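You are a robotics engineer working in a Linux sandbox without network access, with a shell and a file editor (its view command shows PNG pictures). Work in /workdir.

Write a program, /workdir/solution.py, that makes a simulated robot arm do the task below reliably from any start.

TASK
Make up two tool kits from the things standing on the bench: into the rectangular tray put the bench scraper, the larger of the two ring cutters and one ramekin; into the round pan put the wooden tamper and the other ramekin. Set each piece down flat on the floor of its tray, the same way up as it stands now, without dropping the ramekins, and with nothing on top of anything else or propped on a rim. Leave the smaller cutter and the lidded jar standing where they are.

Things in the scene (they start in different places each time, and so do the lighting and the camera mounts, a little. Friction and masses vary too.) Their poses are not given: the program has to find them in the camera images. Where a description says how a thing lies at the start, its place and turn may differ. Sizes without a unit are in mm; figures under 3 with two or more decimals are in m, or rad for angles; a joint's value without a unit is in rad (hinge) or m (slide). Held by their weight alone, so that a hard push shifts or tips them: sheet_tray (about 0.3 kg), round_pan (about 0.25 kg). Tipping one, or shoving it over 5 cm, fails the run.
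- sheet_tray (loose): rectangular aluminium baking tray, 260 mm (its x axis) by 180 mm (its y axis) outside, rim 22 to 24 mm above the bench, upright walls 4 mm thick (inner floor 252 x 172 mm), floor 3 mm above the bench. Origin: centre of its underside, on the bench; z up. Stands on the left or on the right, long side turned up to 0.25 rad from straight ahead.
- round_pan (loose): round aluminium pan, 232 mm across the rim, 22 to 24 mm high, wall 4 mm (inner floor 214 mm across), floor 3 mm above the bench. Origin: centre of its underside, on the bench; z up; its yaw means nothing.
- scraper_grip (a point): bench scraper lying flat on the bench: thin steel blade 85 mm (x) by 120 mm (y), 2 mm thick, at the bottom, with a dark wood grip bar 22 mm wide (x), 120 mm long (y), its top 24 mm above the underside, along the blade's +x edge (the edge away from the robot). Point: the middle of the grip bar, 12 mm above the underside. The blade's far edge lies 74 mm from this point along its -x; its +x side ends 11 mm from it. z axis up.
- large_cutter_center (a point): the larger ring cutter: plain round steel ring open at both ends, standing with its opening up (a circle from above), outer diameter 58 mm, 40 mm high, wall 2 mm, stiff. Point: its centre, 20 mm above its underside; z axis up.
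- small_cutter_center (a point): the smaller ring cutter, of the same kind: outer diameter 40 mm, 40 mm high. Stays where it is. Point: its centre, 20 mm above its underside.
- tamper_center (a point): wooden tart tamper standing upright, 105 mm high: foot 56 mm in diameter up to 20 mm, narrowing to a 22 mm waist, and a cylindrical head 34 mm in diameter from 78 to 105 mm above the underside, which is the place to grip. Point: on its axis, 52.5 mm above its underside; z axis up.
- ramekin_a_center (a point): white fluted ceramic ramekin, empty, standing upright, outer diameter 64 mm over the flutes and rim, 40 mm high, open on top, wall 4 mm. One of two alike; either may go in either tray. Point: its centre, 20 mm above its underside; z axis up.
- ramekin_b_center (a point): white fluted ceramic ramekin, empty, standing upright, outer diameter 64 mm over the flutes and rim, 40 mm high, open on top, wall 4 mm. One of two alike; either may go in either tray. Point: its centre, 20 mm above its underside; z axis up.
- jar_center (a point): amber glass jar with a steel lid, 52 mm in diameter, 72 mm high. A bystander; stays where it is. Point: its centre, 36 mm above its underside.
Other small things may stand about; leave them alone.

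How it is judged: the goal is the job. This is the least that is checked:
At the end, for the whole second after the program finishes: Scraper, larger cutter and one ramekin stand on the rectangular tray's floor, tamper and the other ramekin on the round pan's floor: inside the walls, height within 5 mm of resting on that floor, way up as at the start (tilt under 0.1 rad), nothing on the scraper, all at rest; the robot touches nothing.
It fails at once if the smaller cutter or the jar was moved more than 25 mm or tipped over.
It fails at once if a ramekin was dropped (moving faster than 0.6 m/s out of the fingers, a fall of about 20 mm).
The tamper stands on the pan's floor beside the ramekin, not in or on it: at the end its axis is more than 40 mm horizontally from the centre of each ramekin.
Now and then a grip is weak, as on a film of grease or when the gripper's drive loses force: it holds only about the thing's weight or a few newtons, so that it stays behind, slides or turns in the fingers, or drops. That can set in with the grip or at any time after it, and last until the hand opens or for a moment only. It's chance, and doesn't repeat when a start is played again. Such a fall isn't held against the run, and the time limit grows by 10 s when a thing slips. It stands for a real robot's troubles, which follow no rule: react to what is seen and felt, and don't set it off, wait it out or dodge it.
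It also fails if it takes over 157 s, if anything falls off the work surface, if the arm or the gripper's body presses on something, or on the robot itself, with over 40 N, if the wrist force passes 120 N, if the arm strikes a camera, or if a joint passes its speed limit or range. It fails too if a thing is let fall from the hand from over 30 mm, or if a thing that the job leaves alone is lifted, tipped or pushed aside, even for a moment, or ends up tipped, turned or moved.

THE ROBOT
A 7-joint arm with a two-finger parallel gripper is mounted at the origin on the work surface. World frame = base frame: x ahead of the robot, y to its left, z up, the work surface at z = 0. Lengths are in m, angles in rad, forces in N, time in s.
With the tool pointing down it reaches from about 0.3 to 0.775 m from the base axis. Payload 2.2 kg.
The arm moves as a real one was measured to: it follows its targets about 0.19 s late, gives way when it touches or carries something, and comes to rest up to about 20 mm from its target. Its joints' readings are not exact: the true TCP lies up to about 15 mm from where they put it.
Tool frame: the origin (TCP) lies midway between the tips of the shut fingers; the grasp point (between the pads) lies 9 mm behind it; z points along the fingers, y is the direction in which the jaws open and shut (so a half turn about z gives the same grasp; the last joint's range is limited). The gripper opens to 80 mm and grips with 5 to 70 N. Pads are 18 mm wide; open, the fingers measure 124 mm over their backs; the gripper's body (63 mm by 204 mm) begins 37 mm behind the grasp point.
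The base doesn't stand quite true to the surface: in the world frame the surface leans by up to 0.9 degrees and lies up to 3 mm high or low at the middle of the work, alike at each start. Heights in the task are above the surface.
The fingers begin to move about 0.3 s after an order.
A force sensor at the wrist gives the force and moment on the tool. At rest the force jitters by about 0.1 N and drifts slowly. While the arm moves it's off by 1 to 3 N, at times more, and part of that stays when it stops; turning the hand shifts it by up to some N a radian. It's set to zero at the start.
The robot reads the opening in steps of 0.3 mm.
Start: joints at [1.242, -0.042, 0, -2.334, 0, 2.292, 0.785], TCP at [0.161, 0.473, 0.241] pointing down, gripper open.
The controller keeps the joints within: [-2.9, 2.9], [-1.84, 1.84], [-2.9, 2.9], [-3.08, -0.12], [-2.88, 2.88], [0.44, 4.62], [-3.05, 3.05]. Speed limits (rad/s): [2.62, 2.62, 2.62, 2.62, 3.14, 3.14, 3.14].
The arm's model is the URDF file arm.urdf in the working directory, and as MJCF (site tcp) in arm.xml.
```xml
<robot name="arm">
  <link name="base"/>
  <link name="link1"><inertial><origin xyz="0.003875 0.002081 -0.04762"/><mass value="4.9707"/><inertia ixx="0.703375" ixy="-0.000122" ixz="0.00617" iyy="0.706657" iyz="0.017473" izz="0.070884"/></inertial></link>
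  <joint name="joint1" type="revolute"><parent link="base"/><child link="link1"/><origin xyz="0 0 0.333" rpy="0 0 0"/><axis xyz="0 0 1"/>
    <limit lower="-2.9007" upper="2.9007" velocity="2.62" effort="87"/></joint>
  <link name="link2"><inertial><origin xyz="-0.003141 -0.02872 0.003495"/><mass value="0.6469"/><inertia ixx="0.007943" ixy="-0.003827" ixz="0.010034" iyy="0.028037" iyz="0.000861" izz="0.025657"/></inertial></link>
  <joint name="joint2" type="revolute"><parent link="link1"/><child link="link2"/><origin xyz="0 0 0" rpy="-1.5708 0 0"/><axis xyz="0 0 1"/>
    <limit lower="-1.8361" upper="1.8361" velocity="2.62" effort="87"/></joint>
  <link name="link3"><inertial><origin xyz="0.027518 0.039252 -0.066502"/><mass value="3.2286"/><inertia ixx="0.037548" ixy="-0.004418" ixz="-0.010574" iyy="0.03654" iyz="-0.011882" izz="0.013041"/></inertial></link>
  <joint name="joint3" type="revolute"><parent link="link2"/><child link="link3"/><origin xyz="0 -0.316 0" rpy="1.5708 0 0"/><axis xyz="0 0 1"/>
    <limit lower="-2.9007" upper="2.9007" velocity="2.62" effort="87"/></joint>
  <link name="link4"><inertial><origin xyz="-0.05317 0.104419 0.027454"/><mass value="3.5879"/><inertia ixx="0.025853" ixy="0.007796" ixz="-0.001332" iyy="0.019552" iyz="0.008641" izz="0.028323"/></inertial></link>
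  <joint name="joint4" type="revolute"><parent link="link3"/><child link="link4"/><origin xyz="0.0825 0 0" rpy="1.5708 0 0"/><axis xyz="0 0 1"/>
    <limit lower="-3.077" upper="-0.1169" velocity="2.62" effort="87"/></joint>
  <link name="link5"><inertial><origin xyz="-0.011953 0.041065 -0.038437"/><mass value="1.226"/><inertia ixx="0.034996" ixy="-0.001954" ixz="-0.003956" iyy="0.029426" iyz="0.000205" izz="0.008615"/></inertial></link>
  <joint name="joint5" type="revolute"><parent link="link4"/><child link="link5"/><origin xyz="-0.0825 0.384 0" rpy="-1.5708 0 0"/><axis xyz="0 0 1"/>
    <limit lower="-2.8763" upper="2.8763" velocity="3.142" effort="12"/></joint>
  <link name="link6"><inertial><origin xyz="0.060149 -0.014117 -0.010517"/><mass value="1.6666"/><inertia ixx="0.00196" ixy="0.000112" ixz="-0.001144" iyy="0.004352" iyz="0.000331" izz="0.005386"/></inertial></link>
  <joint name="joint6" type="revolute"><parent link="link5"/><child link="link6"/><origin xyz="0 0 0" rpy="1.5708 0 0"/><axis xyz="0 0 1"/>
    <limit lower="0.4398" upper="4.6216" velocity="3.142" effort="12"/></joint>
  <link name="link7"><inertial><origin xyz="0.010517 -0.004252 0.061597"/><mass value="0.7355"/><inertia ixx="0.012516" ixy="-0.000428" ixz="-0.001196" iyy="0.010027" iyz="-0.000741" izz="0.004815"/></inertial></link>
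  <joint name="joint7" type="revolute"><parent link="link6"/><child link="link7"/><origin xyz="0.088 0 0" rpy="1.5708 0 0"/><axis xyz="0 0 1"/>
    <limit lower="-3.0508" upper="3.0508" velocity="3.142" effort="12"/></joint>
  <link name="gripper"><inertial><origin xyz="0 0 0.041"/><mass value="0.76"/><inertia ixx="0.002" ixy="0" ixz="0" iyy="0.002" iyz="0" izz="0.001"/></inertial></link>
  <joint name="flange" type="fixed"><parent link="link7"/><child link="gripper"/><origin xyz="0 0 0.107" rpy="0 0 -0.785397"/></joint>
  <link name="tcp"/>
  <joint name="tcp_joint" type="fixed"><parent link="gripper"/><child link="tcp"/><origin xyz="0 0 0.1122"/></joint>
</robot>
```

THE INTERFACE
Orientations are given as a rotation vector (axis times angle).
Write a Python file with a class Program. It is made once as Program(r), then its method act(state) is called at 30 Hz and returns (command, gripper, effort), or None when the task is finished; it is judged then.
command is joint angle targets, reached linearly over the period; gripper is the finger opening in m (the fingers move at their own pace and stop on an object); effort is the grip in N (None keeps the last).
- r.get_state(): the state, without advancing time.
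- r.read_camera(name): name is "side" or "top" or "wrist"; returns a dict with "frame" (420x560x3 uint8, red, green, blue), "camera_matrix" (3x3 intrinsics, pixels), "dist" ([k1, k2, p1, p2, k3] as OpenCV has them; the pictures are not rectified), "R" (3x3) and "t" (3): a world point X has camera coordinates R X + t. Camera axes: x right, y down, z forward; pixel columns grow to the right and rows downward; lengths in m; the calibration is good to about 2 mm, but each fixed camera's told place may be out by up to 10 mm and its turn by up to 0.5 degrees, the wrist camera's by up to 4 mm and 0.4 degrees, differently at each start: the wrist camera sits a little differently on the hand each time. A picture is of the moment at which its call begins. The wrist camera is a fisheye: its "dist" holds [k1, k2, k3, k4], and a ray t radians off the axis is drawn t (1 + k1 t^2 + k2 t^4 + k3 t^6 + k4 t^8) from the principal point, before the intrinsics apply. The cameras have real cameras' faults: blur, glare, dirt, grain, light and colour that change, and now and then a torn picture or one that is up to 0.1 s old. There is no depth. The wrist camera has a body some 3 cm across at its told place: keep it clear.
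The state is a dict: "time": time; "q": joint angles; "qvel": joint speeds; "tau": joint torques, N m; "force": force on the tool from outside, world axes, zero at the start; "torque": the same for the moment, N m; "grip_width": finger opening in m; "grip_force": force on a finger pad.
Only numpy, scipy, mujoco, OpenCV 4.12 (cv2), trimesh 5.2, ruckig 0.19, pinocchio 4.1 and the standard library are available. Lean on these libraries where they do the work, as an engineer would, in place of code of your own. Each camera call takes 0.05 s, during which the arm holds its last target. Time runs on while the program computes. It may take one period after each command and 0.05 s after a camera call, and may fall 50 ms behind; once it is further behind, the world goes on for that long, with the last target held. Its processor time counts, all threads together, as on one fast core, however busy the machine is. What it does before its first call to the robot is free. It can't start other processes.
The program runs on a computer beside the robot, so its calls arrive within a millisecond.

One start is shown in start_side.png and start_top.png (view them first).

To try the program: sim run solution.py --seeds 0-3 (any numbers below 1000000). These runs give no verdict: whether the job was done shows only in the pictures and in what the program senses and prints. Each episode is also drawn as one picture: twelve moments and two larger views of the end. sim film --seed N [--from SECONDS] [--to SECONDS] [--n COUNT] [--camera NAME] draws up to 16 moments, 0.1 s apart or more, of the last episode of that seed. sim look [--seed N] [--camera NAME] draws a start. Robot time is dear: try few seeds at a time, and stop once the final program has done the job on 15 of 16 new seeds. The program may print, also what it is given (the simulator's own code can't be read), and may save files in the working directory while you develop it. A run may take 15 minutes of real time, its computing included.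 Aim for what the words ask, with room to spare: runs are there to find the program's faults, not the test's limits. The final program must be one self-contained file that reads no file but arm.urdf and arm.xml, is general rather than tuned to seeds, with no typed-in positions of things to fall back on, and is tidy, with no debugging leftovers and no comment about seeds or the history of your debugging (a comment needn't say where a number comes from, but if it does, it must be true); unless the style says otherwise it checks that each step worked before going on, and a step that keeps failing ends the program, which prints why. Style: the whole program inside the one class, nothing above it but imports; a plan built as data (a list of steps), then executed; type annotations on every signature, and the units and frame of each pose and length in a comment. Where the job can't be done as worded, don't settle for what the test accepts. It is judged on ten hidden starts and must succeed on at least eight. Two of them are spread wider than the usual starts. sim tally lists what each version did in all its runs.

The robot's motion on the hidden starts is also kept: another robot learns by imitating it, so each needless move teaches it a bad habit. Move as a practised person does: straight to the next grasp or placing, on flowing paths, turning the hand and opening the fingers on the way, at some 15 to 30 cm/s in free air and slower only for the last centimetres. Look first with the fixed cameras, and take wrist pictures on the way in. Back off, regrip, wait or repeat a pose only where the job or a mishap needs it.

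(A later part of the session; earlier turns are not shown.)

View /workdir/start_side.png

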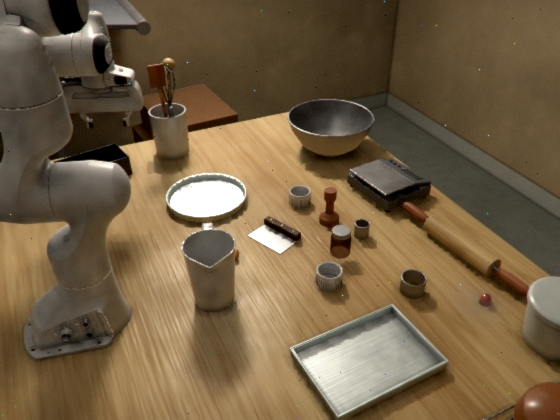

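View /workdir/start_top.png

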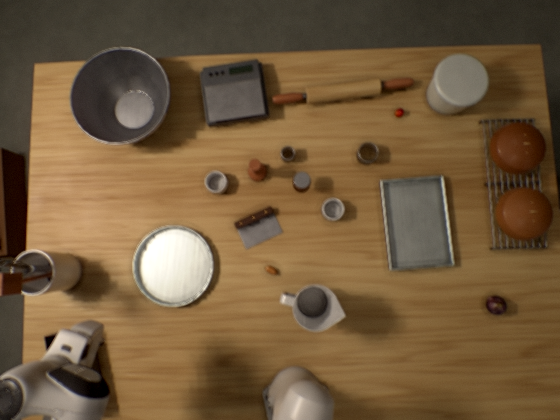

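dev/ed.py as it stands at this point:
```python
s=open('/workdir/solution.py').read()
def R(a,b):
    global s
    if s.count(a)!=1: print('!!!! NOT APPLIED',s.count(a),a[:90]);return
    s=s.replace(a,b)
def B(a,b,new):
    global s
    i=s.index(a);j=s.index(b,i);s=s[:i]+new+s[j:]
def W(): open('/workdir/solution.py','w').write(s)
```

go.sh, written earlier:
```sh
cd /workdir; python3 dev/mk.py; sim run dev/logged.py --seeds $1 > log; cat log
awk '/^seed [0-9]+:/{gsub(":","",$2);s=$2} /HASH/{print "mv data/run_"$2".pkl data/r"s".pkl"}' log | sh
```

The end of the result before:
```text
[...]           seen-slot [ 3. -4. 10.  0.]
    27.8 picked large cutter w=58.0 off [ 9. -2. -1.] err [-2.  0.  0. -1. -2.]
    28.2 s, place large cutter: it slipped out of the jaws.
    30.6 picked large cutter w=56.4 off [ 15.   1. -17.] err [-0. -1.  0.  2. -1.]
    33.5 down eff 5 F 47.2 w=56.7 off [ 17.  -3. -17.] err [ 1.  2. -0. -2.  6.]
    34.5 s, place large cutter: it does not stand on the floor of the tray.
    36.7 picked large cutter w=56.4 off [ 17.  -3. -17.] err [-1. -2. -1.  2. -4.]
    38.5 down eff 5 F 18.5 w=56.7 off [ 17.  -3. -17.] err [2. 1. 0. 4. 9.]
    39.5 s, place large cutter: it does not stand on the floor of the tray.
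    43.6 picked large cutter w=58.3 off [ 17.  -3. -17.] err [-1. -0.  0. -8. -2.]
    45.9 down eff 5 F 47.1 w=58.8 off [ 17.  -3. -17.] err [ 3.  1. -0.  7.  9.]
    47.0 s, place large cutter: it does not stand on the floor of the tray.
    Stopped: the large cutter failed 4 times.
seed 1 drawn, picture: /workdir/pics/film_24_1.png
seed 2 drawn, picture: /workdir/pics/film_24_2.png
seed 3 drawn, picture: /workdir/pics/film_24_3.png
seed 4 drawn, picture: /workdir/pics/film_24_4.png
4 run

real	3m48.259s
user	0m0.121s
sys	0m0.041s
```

```bash
cd /workdir/dev; python3 an.py 4 20 35 v
```

View /workdir/pics/a.png

View /workdir/pics/b.png

```text
20.77 tray 0.033 [ 460.1  441.2  -16.2 -204.4] 0.41 [0.623 0.307 0.076]
20.95 tray 0.033 [ 458.9  417.4   -3.1 -200.8] 0.31 [0.602 0.346 0.075]
21.13 tray 0.033 [ 462.1  421.4  -17.7 -170.8] 0.75 [0.583 0.387 0.073]
21.32 tray 0.033 [ 464.7  415.9    3.9 -191.2] 0.97 [0.562 0.425 0.069]
21.50 tray 0.033 [ 464.6  418.    -3.1 -204.4] 0.96 [0.545 0.446 0.062]
21.68 tray 0.033 [ 465.1  417.5  -10.1 -210.4] 0.97 [0.543 0.447 0.055]
21.87 tray 0.033 [ 464.1  418.9   -3.1 -215.2] 0.96 [0.545 0.44  0.055]
22.05 tray 0.033 [ 463.8  417.8  -10.1 -200.8] 0.97 [0.546 0.438 0.052]
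22.23 tray 0.033 [ 463.7  418.2  -10.1 -208. ] 0.99 [0.546 0.438 0.052]
24.55 ramekin 2 0.012 [ 564.4  442.8   -5.7 -220. ] 0.29 [0.544 0.438 0.01 ]
24.63 ramekin 2 0.012 [ 540.5  427.2  -21.5 -220. ] 0.32 [0.542 0.436 0.016]
24.72 ramekin 2 0.012 [ 549.3  432.2   -3.5 -220. ] 0.42 [0.542 0.436 0.026]
25.57 large cutter 0.033 [546.4 212.    5.8   0. ] 0.40 [0.524 0.317 0.067]
25.75 large cutter 0.033 [505.4 185.7 -29.7   0. ] 0.47 [0.517 0.27  0.058]
25.93 large cutter 0.033 [479.1 161.3 -24.5   0. ] 0.54 [0.51  0.224 0.052]
26.12 large cutter 0.033 [490.1 174.6  -0.8   0. ] 1.15 [0.505 0.19  0.05 ]
26.30 large cutter 0.033 [489.8 174.4  -0.2   0. ] 1.13 [0.502 0.177 0.04 ]
26.48 large cutter 0.012 [489.7 173.8  -1.3   0. ] 1.07 [0.498 0.179 0.037]
26.67 large cutter 0.012 [489.9 174.   -1.5   0. ] 1.24 [0.494 0.179 0.047]
29.13 large cutter 0.006 [491.4 177.3  -0.3   0. ] 1.27 [0.49  0.177 0.074]
29.13 large cutter 0.006 [491.3 177.4  -0.2   0. ] 1.27 [0.49  0.177 0.074]
29.13 large cutter 0.006 [550.1  76.3  -3.8   0. ] 0.52 [0.49  0.177 0.074]
29.13 large cutter 0.006 [497.3 180.7 -32.1   0. ] 0.43 [0.49  0.177 0.074]
29.13 large cutter 0.006 [467.3 110.7 -21.3   0. ] 0.37 [0.49  0.177 0.074]
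29.13 large cutter 0.006 [490.4 173.8 -12.2   0. ] 0.61 [0.49  0.177 0.074]
29.22 large cutter 0.033 [491.  177.1  -0.4   0. ] 1.28 [0.49  0.176 0.073]
29.40 large cutter 0.033 [491.  176.8  -0.4   0. ] 1.28 [0.49  0.176 0.073]
31.45 tray 0.012 [ 461.5  415.   -16.6 -192.4] 0.49 [0.492 0.224 0.061]
31.63 tray 0.012 [ 466.2  409.2  -16.6 -206.8] 0.65 [0.493 0.268 0.062]
31.82 tray 0.012 [ 469.   403.9  -16.6 -222.4] 0.53 [0.493 0.316 0.059]
32.00 tray 0.012 [ 476.   420.1  -16.6 -230.8] 0.41 [0.493 0.355 0.054]
34.22 large cutter 0.012 [ 505.2  373.3  -11.  -220. ] 0.27 [0.494 0.368 0.01 ]
34.30 large cutter 0.012 [ 501.2  364.3  -33.8 -220. ] 0.46 [0.492 0.366 0.016]
34.38 large cutter 0.012 [ 500.9  366.4    3.8 -220. ] 0.44 [0.492 0.366 0.025]
34.47 large cutter 0.012 [ 500.8  366.1    3.8 -220. ] 0.63 [0.493 0.366 0.036]
```

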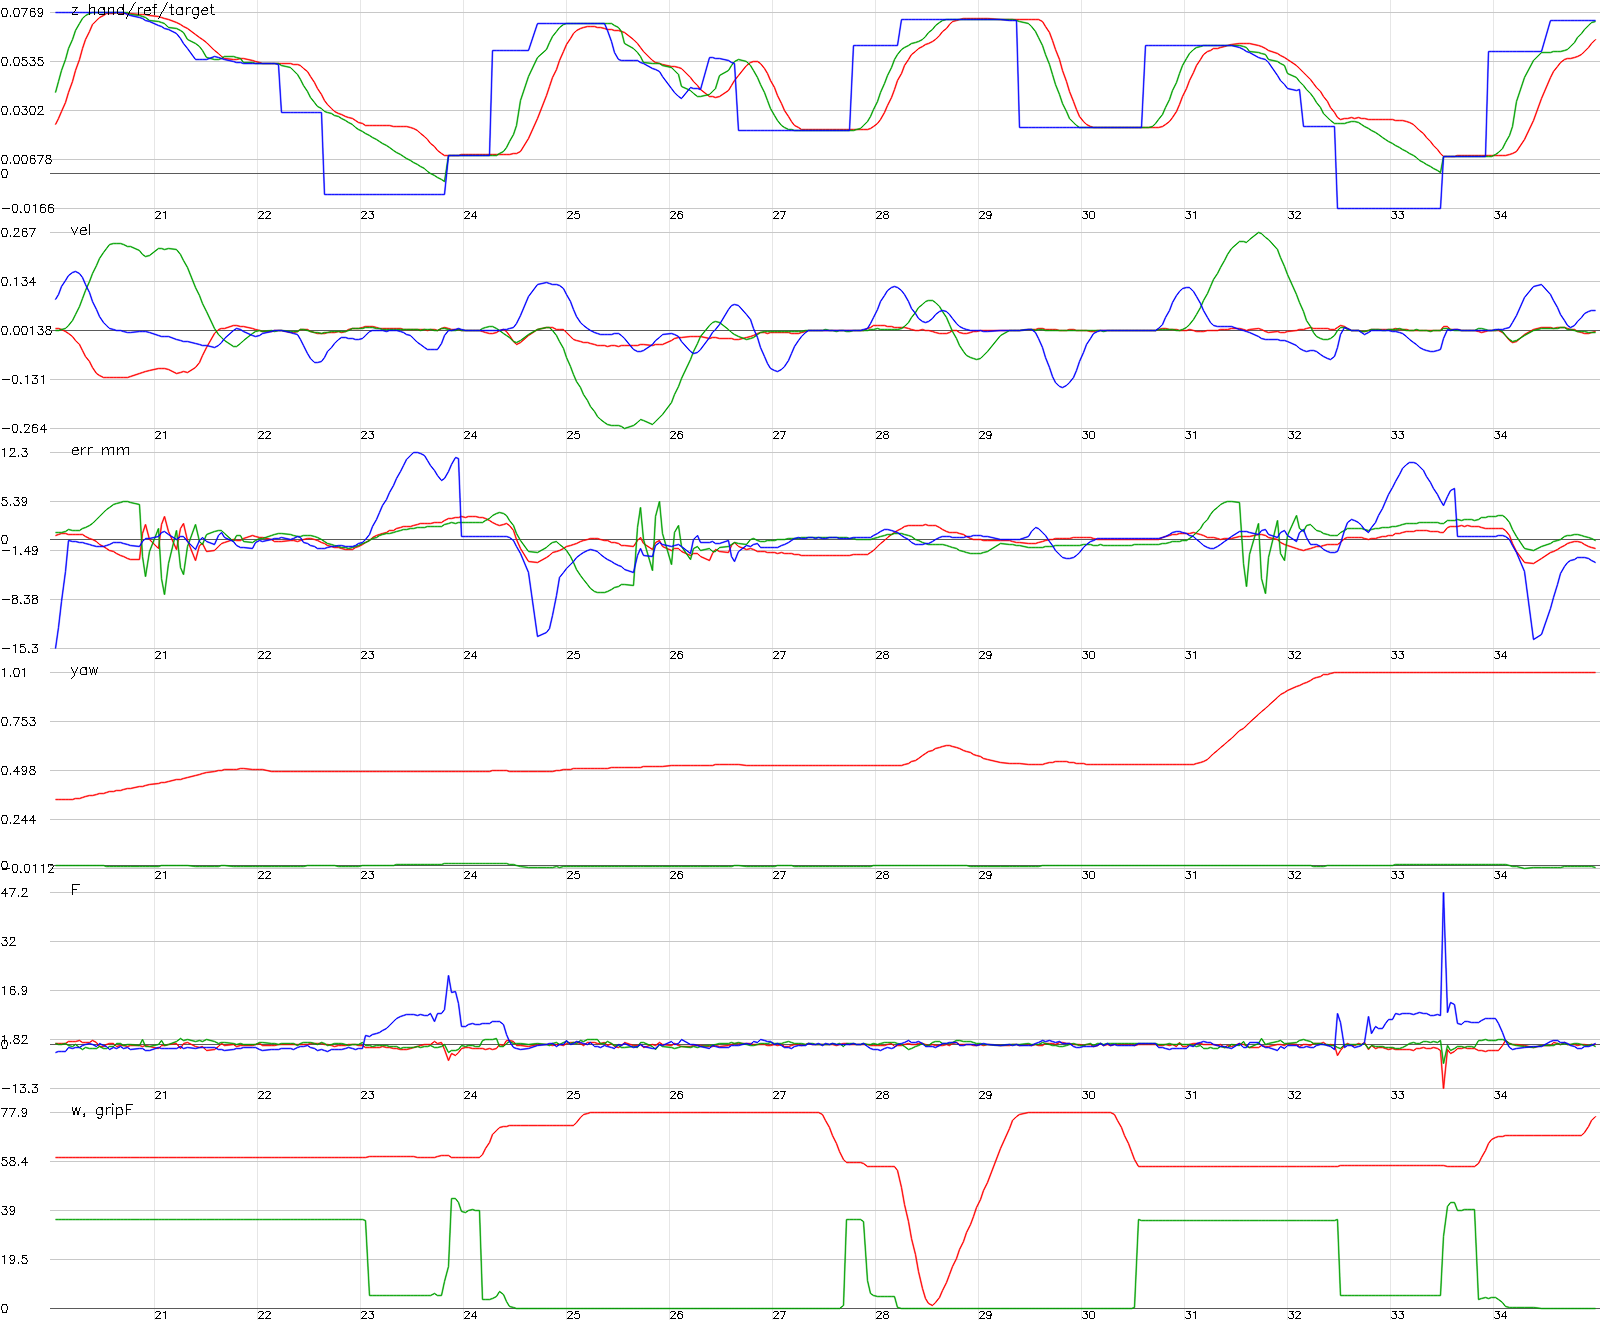

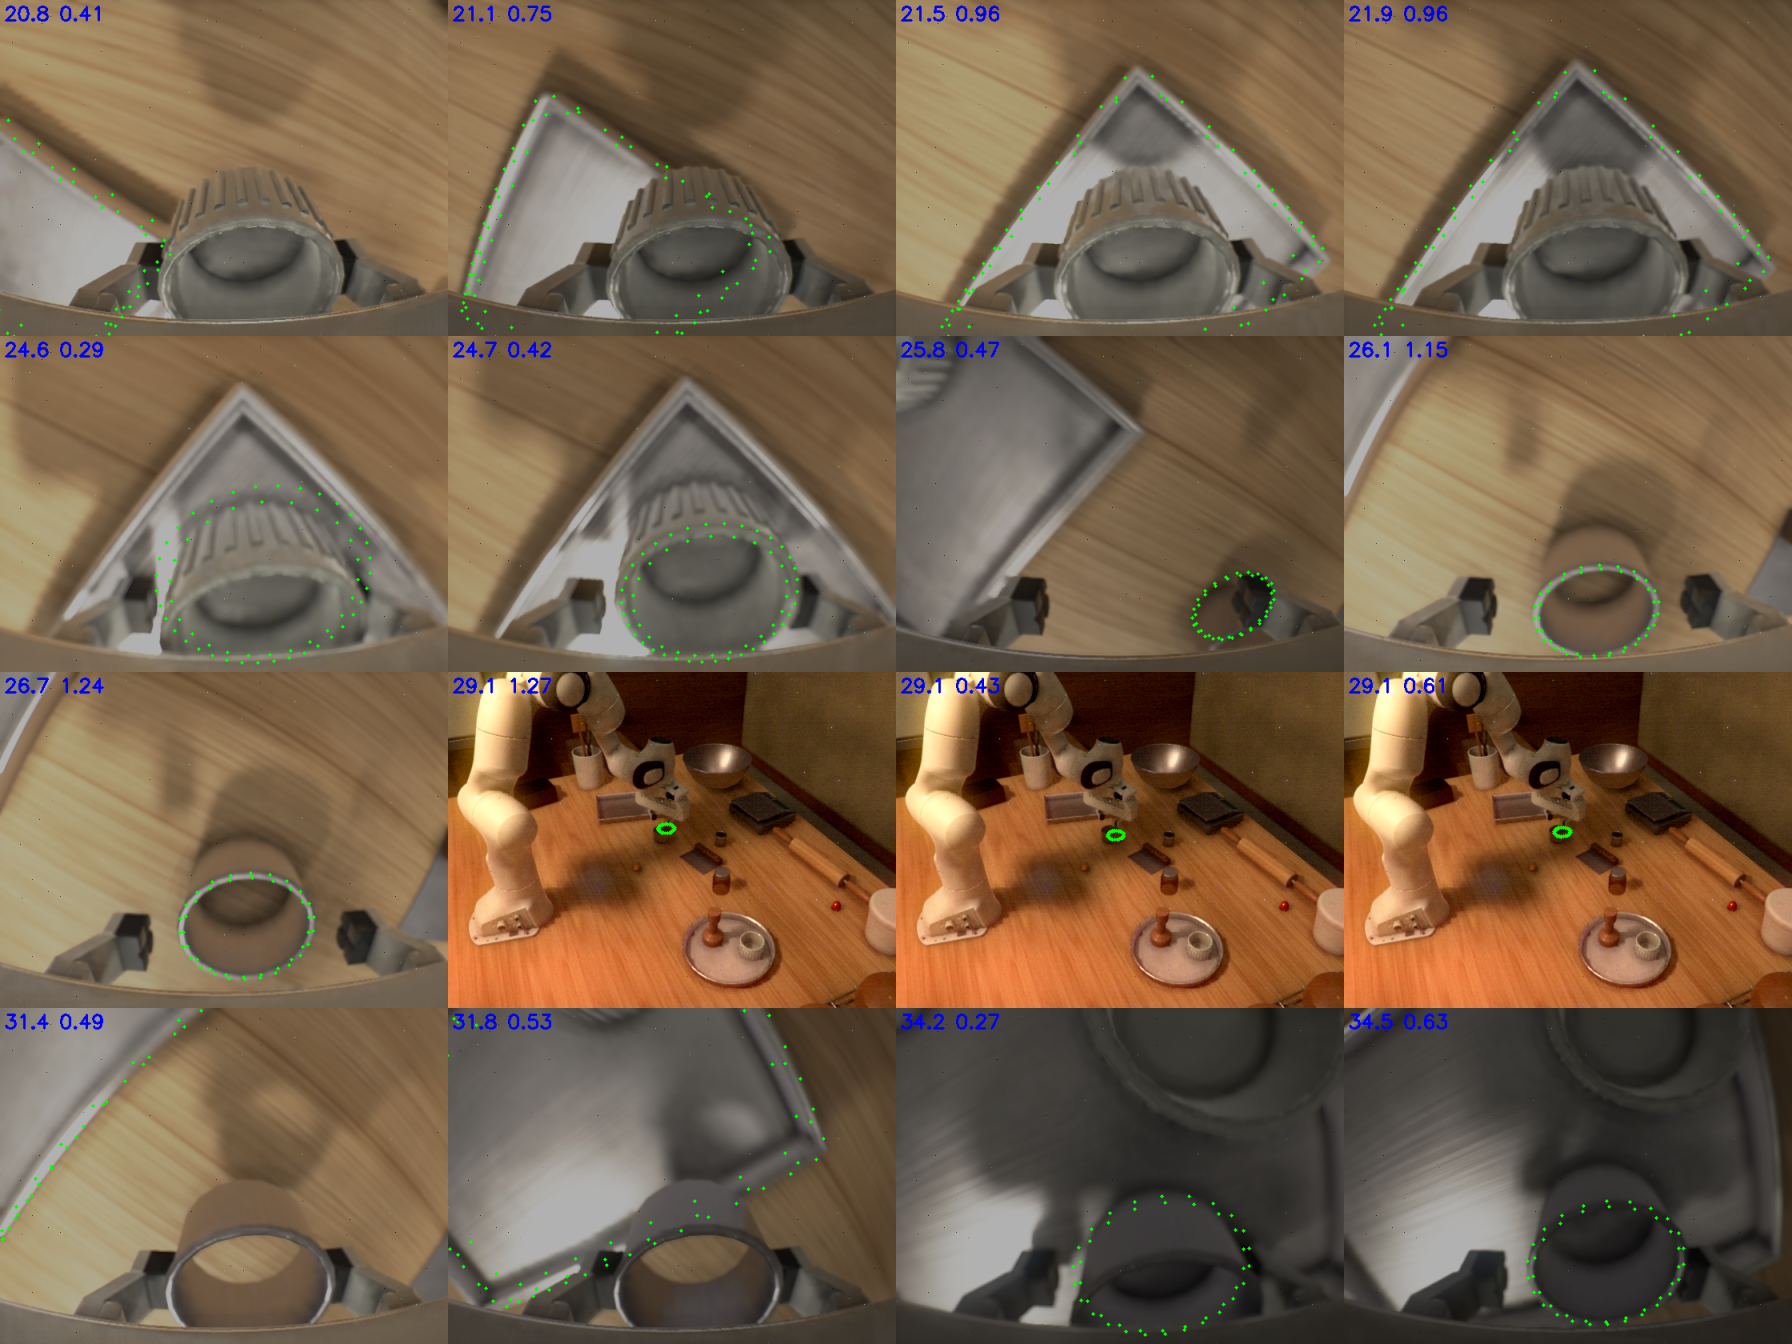

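```bash
cd /workdir/dev; python3 - <<'E'
from ed import *
import ed
B("    def place(","    def withdraw(",'''    def place(self, step: Step) -> Iterator[None]:
        goal = yield from self.approach(step, 0.0)
        yield from self.set_down(goal)
        touched = self.reference[2]
        if abs(touched - goal[2]) < 0.01:
            self.offset[2] += touched - goal[2]
        self.offsets[step.anchor] = self.offset.copy()
        yield from self.let_go()
        self.poses[step.piece] = step.rest
        self.target[2] += 0.06
        while self.reference[2] < touched + 0.03:
            yield
        for _ in range(4):
            view = self.look("wrist")
            seen, score = self.locate(view, step.piece, self.in_arm(step.rest), 0.012, 0.008)
            if score > self.SURE:
                self.poses[step.piece] = self.in_map(seen)
                if self.is_stowed(step.piece):
                    self.strike_off(step.piece)
                    return
            yield
        raise self.Mishap(f"it does not stand on the floor of the {step.anchor}")

''')
B("    def approach(","    @staticmethod\n    def agree",'''    def approach(self, step: Step, opening: float) -> Generator[None, None, np.ndarray]:
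        """Rises, crosses and sinks in one curve, steering by wrist pictures of the anchor.

        Returns the corrected hand pose (arm frame) once the hand is lined up above it.
        """
        start, mapped = self.reference.copy(), self.poses[step.anchor]
        known = step.anchor in self.offsets
        self.offset = self.offsets.get(step.anchor, self.offset).copy()
        expected = seen = self.in_arm(mapped)  # the anchor's pose, arm frame
        goal = self.carried_along(step.hand, mapped, seen)
        to_go, grazing = self.clear_heights(goal, opening)
        leave_at = grazing[to_go > to_go[-1] - 0.08].max() + 0.006
        profile = self.arch(to_go, grazing)
        fixes: list[np.ndarray] = []
        crossing, locked = False, known
        next_look, deadline = 0.0, self.clock + 5.0 + to_go[-1] / self.SPEED
        while self.clock < deadline:
            self.check_hold()
            if self.held and not crossing and self.state["grip_force"] < self.GRIP / 3:
                self.target = start + [0, 0, 0.002, 0, 0]
                yield from self.settle()
                yield from self.let_go()
                raise self.Mishap("the grip went weak, so it was put back")

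            left = self.apart(self.reference, goal)
            crossing = crossing or self.reference[2] > leave_at
            if crossing:
                self.target, self.opening = goal.copy(), opening
            self.target[2] = np.interp(left, to_go, profile) + max(seen[2] - expected[2], 0.0)
            if not crossing:
                self.target[2] = max(self.target[2], leave_at + 0.01)

            in_view = left < 0.09 if self.held else self.in_view(step.anchor, seen)
            if crossing and in_view and self.clock >= next_look:
                next_look = self.clock + 0.17
                guess = seen if self.agree(fixes) else expected
                reach = 0.012 if known or self.agree(fixes) else 0.033
                # Part of a rim does not tell its height, so the bench's height stands for it.
                depth = 0.0 if self.held else 0.012
                fix, score = self.locate(self.look("wrist"), step.anchor, guess, reach, depth)
                if score > self.SURE:
                    fixes.append(fix)
                    close = self.agree(fixes)
                    seen = np.mean(fixes[-2:], 0) if close else np.median([expected, seen, fix], 0)
                    if not close and len(fixes) > 1:
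                        seen = np.median([seen, *fixes[-2:]], 0)
                    goal = self.carried_along(step.hand, mapped, seen)
                    locked = known or (close and left < 0.03)

            on_course = self.apart(self.hand_pose(), goal) < 0.004 + 2 * left
            turned = np.abs(self.reference - goal)[3:].max() < 0.05
            if locked and on_course and turned and self.apart(self.reference, goal) < 0.006:
                self.offset = seen[:3] - mapped[:3]
                return goal
            yield
        if self.held:
            raise self.Failure(f"could not line the {self.held} up with the {step.anchor}")
        raise self.Mishap("the wrist camera did not find it")

    def in_view(self, name: str, pose: np.ndarray) -> bool:
        """Whether the top of a thing at `pose` (arm frame) is near and in the wrist picture."""
        place, axes = self.forward(self.state["q"])
        x, y, z = (pose[:3] + [0, 0, self.kind(name).height] - place) @ axes - self.CAMERA
        return self.apart(pose, place) < 0.13 and -0.85 * z < x < 0.1 * z and abs(y) < 0.65 * z

''')
R('''                    seen = np.mean(fixes[-2:], 0) if close else np.median([expected, seen, fix], 0)
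                    if not close and len(fixes) > 1:
                        seen = np.median([seen, *fixes[-2:]], 0)
''','''                    seen = np.mean(fixes[-2:], 0) if close else np.median([seen, *fixes[-2:]], 0)
''')
R("from collections.abc import Iterator","from collections.abc import Generator, Iterator")
R("    PERIOD = 1 / 30","    CAMERA = np.array([0.071, -0.008, -0.092])  # m, the wrist camera's place, tool frame\n\n    PERIOD = 1 / 30")
R("jaws open to let go\n\n","jaws open to let go\n")
B("    def set_down(","    def let_go(",'''    def set_down(self, goal: np.ndarray) -> Iterator[None]:
        """Lowers the held piece to the hand pose `goal` (arm frame) until the floor is felt."""
        slow_from = goal[2] + 0.014
        self.target, self.arrival = np.r_[goal[:2], slow_from, goal[3:]], -self.CREEP
        unloaded, free_trim = [self.state["force"][2]], self.trim
        pressed = deque([0.0], maxlen=3)
        deadline = self.clock + 4.0
        while min(pressed) < 5 * self.TOUCH:
            if self.clock > deadline:
                raise self.Failure(f"the floor was not felt under the {self.held}")
            if self.reference[2] < slow_from + 0.002:
                self.target[2], self.arrival, self.rise = goal[2] - 0.025, 0.0, self.CREEP
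            yield
            self.check_hold()
            pressed.append(self.state["force"][2] - np.median(unloaded))
            if pressed[-1] < self.TOUCH:
                unloaded.append(self.state["force"][2])
            elif self.hand_pose()[2] < goal[2] + 0.010:
                break
            elif min(pressed) > self.TOUCH:
                # An early touch: the piece has shifted in the jaws, so let the floor push it back.
                self.effort = self.LOOSE_GRIP
        self.trim = free_trim
        self.halt()

''')
R("self.opening, self.effort = min(width + self.RELEASE, 0.08), self.GRIP","self.opening = min(width + self.RELEASE, 0.08)")
R('''                self.offsets.pop(piece, None)
                if self.is_stowed(piece):
                    del self.jobs[piece]
''','''                if self.is_stowed(piece):
                    self.strike_off(piece)
''')
R("        return inside and clear and abs(pose[2] - self.FLOOR) < 0.012\n",'''        return inside and clear and pose[2] < self.FLOOR + 0.012

    def strike_off(self, piece: str) -> None:
        self.poses[piece][2] = self.FLOOR
        del self.jobs[piece]
''')
R("# the same, as measured at each thing","# the same, as measured at each tray")
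R("[0.010, self.HEADROOM, 0.035]","[0.014, self.HEADROOM, 0.035]")
R("if room < -0.002:","if room < -0.005:")
R("columns = self.columns({name: at for name, at in poses.items() if name != piece})","things = self.columns({name: at for name, at in poses.items() if name != piece})")
R('''            beside, above = self.gaps(hands[-1], self.hand_points(opening), columns)
            rooms.append(np.maximum(beside, above).min((1, 2)))
            costs.append(self.crowding(rooms[-1]) + 0.3 * np.abs(twist) + 99 * (np.abs(twist) > 2.1))
''','''            room, from_clutter = (
                np.maximum(*self.gaps(hands[-1], self.hand_points(opening), columns)).min((1, 2))
                for columns in (things, self.clutter)
            )
            rooms.append(room)
            awkward = 0.3 * np.abs(twist) + 999 * (np.abs(twist) > 2.1)
            costs.append(self.crowding(room) + self.crowding(from_clutter.clip(0.005)) + awkward)
''')
R('''"""The things and the clutter as upright''','''"""The things as upright''')
R("columns = [self.clutter]","columns = []")
R("beside, above = self.gaps(hands, points, columns)","beside, above = self.gaps(hands, points, np.vstack([columns, self.clutter]))")
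R('''        near = self.apart(columns[:, None], hands).min(1)
        columns = columns[near <= max(0.17, near.min())].astype(np.float32)
''','''        columns = columns[self.apart(columns[:, None], hands).min(1) < 0.17].astype(np.float32)
''')
R('''                np.maximum(*self.gaps(hands[-1], self.hand_points(opening), columns)).min((1, 2))
''','''                np.maximum(*self.gaps(hands[-1], points, columns)).min((1, 2), initial=0.1)
''')
R('''            room, from_clutter = (''','''            points = self.hand_points(opening)
            room, from_clutter = (''')
R("heights = np.where(beside < berth[:, None, None], -above, points[:, 2].max()).max((1, 2))","heights = (-above).max((1, 2), where=beside < berth[:, None, None], initial=points[:, 2].max())")
W()
E
OMP_NUM_THREADS=1 python3 off.py | tail -3; time sh go.sh 4-7
```

```text
13 1.05 0.02 dev 0.007 [('tam', 43), ('ram', 24), ('ram', 8), ('lar', 20), ('scr', 14)] 68
14 1.10 0.02 dev 0.001 [('tam', 43), ('ram', 24), ('ram', 8), ('lar', 25), ('scr', 15)] 81
15 1.07 0.02 dev 0.001 [('tam', 48), ('ram', 24), ('ram', 8), ('lar', 24), ('scr', 14)] 99
seed 4: ran (39.08 s, 0.33 s of it while the program computed)
  peaks (forces smoothed over 0.04 s; joint_speed as a share of its limit): {'wrist_N': 6.04, 'joint_speed': 0.32}
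  printed:
    HASH 74d205
    5.0 picked tamper w=33.1 off [18. -9. -1.] err [-1. -0.  0.  5. -1.]
    8.5 down eff 35 F 8.0 w=33.1 off [ 17. -19.  -1.] err [ 0.  1.  0. -3.  1.]
          seen-slot [-2. -2.  0.  0.]
    11.8 picked ramekin 1 w=59.9 off [ 16. -12.  -4.] err [-0.  1.  1.  3. -2.]
    15.2 down eff 35 F 4.0 w=59.9 off [ 13. -18.  -1.] err [ 0. -1. -2.  1.  3.]
          seen-slot [-4. -2.  0.  0.]
    19.9 picked ramekin 2 w=61.7 off [16. -1. -3.] err [-0.  1.  0. -5. -1.]
    22.6 down eff 35 F 13.0 w=61.7 off [16. -1. -3.] err [ 0. -1.  2. -7.  0.]
          seen-slot [-2. -3.  0.  0.]
    26.0 picked large cutter w=58.0 off [10. -1. -0.] err [-1. -0.  1.  1. -0.]
    28.7 down eff 35 F 8.4 w=58.0 off [15. -2. -1.] err [-1.  1.  4.  2. -0.]
          seen-slot [2. 1. 0. 0.]
    32.5 picked scraper w=21.7 off [18. -6. -3.] err [-1.  1.  1. -6.  1.]
    36.4 down eff 35 F 3.8 w=21.7 off [16.  2.  3.] err [-0.  1. -2.  3.  2.]
          seen-slot [-0.  3.  0. 25.]
    Both kits are made up after 37.8 s.
seed 5: ran (42.54 s, 0.29 s of it while the program computed)
  peaks (forces smoothed over 0.04 s; joint_speed as a share of its limit): {'wrist_N': 7.76, 'joint_speed': 0.47}
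  printed:
    HASH 4b0332
    5.2 picked tamper w=33.1 off [ 15. -12.  -4.] err [-0. -0.  0.  2. -1.]
    9.4 down eff 35 F 21.1 w=33.1 off [11. -3. -4.] err [-1. -0.  2.  1.  0.]
          seen-slot [ 2. -3.  0.  0.]
    12.9 picked ramekin 2 w=61.7 off [14. -3. -1.] err [ 1. -1.  1.  5. -1.]
    13.5 s, place ramekin 2: the grip went weak, so it was put back.
    16.0 picked ramekin 2 w=59.9 off [11. -2. -0.] err [-2.  0.  1.  0. -2.]
    18.8 down eff 35 F 8.8 w=59.9 off [11. -1. -2.] err [ 0.  1.  1. -2.  2.]
          seen-slot [ 3. -2.  0.  0.]
    22.5 picked ramekin 1 w=61.7 off [14. -6. -1.] err [-1.  0.  0. -1. -1.]
    25.8 down eff 35 F 14.2 w=61.7 off [15. -7. -1.] err [ 0.  0.  1. -1.  0.]
          seen-slot [ 0. -5.  0.  0.]
    29.1 picked large cutter w=57.5 off [ 13. -18.   1.] err [-0.  1.  0.  3. -2.]
    32.0 down eff 35 F 8.0 w=57.5 off [  8. -15.   0.] err [ 0. -0.  2. -1.  1.]
          seen-slot [-4.  3.  0.  0.]
    35.9 picked scraper w=21.7 off [ 7. -6. -2.] err [-0. -0.  1.  0. -0.]
    39.9 down eff 35 F 1.7 w=21.7 off [  8. -12.   2.] err [-0. -1. -3.  4.  1.]
          seen-slot [-1. 21.  0. -4.]
    Both kits are made up after 41.2 s.
seed 6: ran (42.48 s, 0.3 s of it while the program computed)
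  peaks (forces smoothed over 0.04 s; joint_speed as a share of its limit): {'wrist_N': 6.42, 'joint_speed': 0.27}
  printed:
    HASH 3382c4
    4.7 picked tamper w=33.1 off [ 7. -3.  2.] err [-1. -1.  0.  2. -1.]
    7.8 down eff 35 F 2.8 w=33.1 off [-3. -9.  2.] err [ 1. -1.  1. -2.  3.]
          seen-slot [-2. -4.  0.  0.]
    12.1 picked ramekin 1 w=60.2 off [12. -5.  3.] err [-1.  1.  1. -4. -1.]
    15.8 down eff 35 F 6.3 w=60.2 off [ 4. -9.  3.] err [-1. -1.  1.  5.  0.]
          seen-slot [-3. -9.  0.  0.]
    20.5 picked ramekin 2 w=62.0 off [14. -4.  4.] err [-0.  0.  0. -3. -1.]
    23.3 down eff 35 F 2.4 w=62.0 off [17. -1.  4.] err [-0. -0.  2. -3.  0.]
          seen-slot [ 1. -5.  0.  0.]
    27.6 picked large cutter w=58.0 off [17. -9.  7.] err [-0.  1.  1. -4. -1.]
    31.2 down eff 35 F 5.4 w=58.0 off [17. -0.  6.] err [ 1. -1.  3. -4.  2.]
          seen-slot [ 5. -0.  0.  0.]
    35.4 picked scraper w=21.7 off [11. -9.  2.] err [-1. -0.  1. -4.  0.]
    39.8 down eff 35 F 2.6 w=21.7 off [17.  1.  9.] err [-0.  1. -4.  0.  1.]
          seen-slot [6. 2. 0. 4.]
    Both kits are made up after 41.1 s.
seed 7: ran (40.65 s, 0.42 s of it while the program computed)
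  peaks (forces smoothed over 0.04 s; joint_speed as a share of its limit): {'wrist_N': 8.1, 'joint_speed': 0.43}
  printed:
    HASH 0a69ba
    5.2 picked tamper w=33.1 off [ 9. -9. -2.] err [-1. -0.  0.  0. -1.]
    8.7 down eff 35 F 2.9 w=33.1 off [10. -1. -2.] err [-0.  1.  1.  0.  3.]
          seen-slot [2. 0. 0. 0.]
    12.3 picked ramekin 1 w=59.9 off [11. -4.  1.] err [-0. -1.  0.  4. -2.]
    15.2 down eff 35 F 16.3 w=59.9 off [13.  4. -1.] err [-0. -1.  2.  0.  0.]
          seen-slot [ 1. -2.  0.  0.]
    18.7 picked ramekin 2 w=60.4 off [ 9. -3.  2.] err [-1. -1. -1.  1. -2.]
    23.2 down eff 35 F 5.3 w=60.4 off [  2. -13.   2.] err [1. 0. 1. 1. 1.]
          seen-slot [-1.  3.  0.  0.]
    27.8 picked scraper w=21.7 off [10. -0.  0.] err [-2. -0.  0.  0.  1.]
    31.9 down eff 35 F 1.8 w=21.7 off [ 1. -7.  2.] err [-0. -1.  1. -4.  1.]
          seen-slot [-1. -5.  0. 10.]
    35.4 picked large cutter w=58.3 off [ 7. -6.  3.] err [-0. -0.  1.  1. -1.]
    38.0 down eff 35 F 5.6 w=58.3 off [ 2. -7.  3.] err [-1. -0.  2.  3.  1.]
          seen-slot [ 2. -4.  0.  0.]
    Both kits are made up after 39.3 s.
seed 4 drawn, picture: /workdir/pics/film_28_4.png
seed 5 drawn, picture: /workdir/pics/film_28_5.png
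seed 6 drawn, picture: /workdir/pics/film_28_6.png
seed 7 drawn, picture: /workdir/pics/film_28_7.png
4 run

real	2m40.492s
user	0m0.093s
sys	0m0.025s
```

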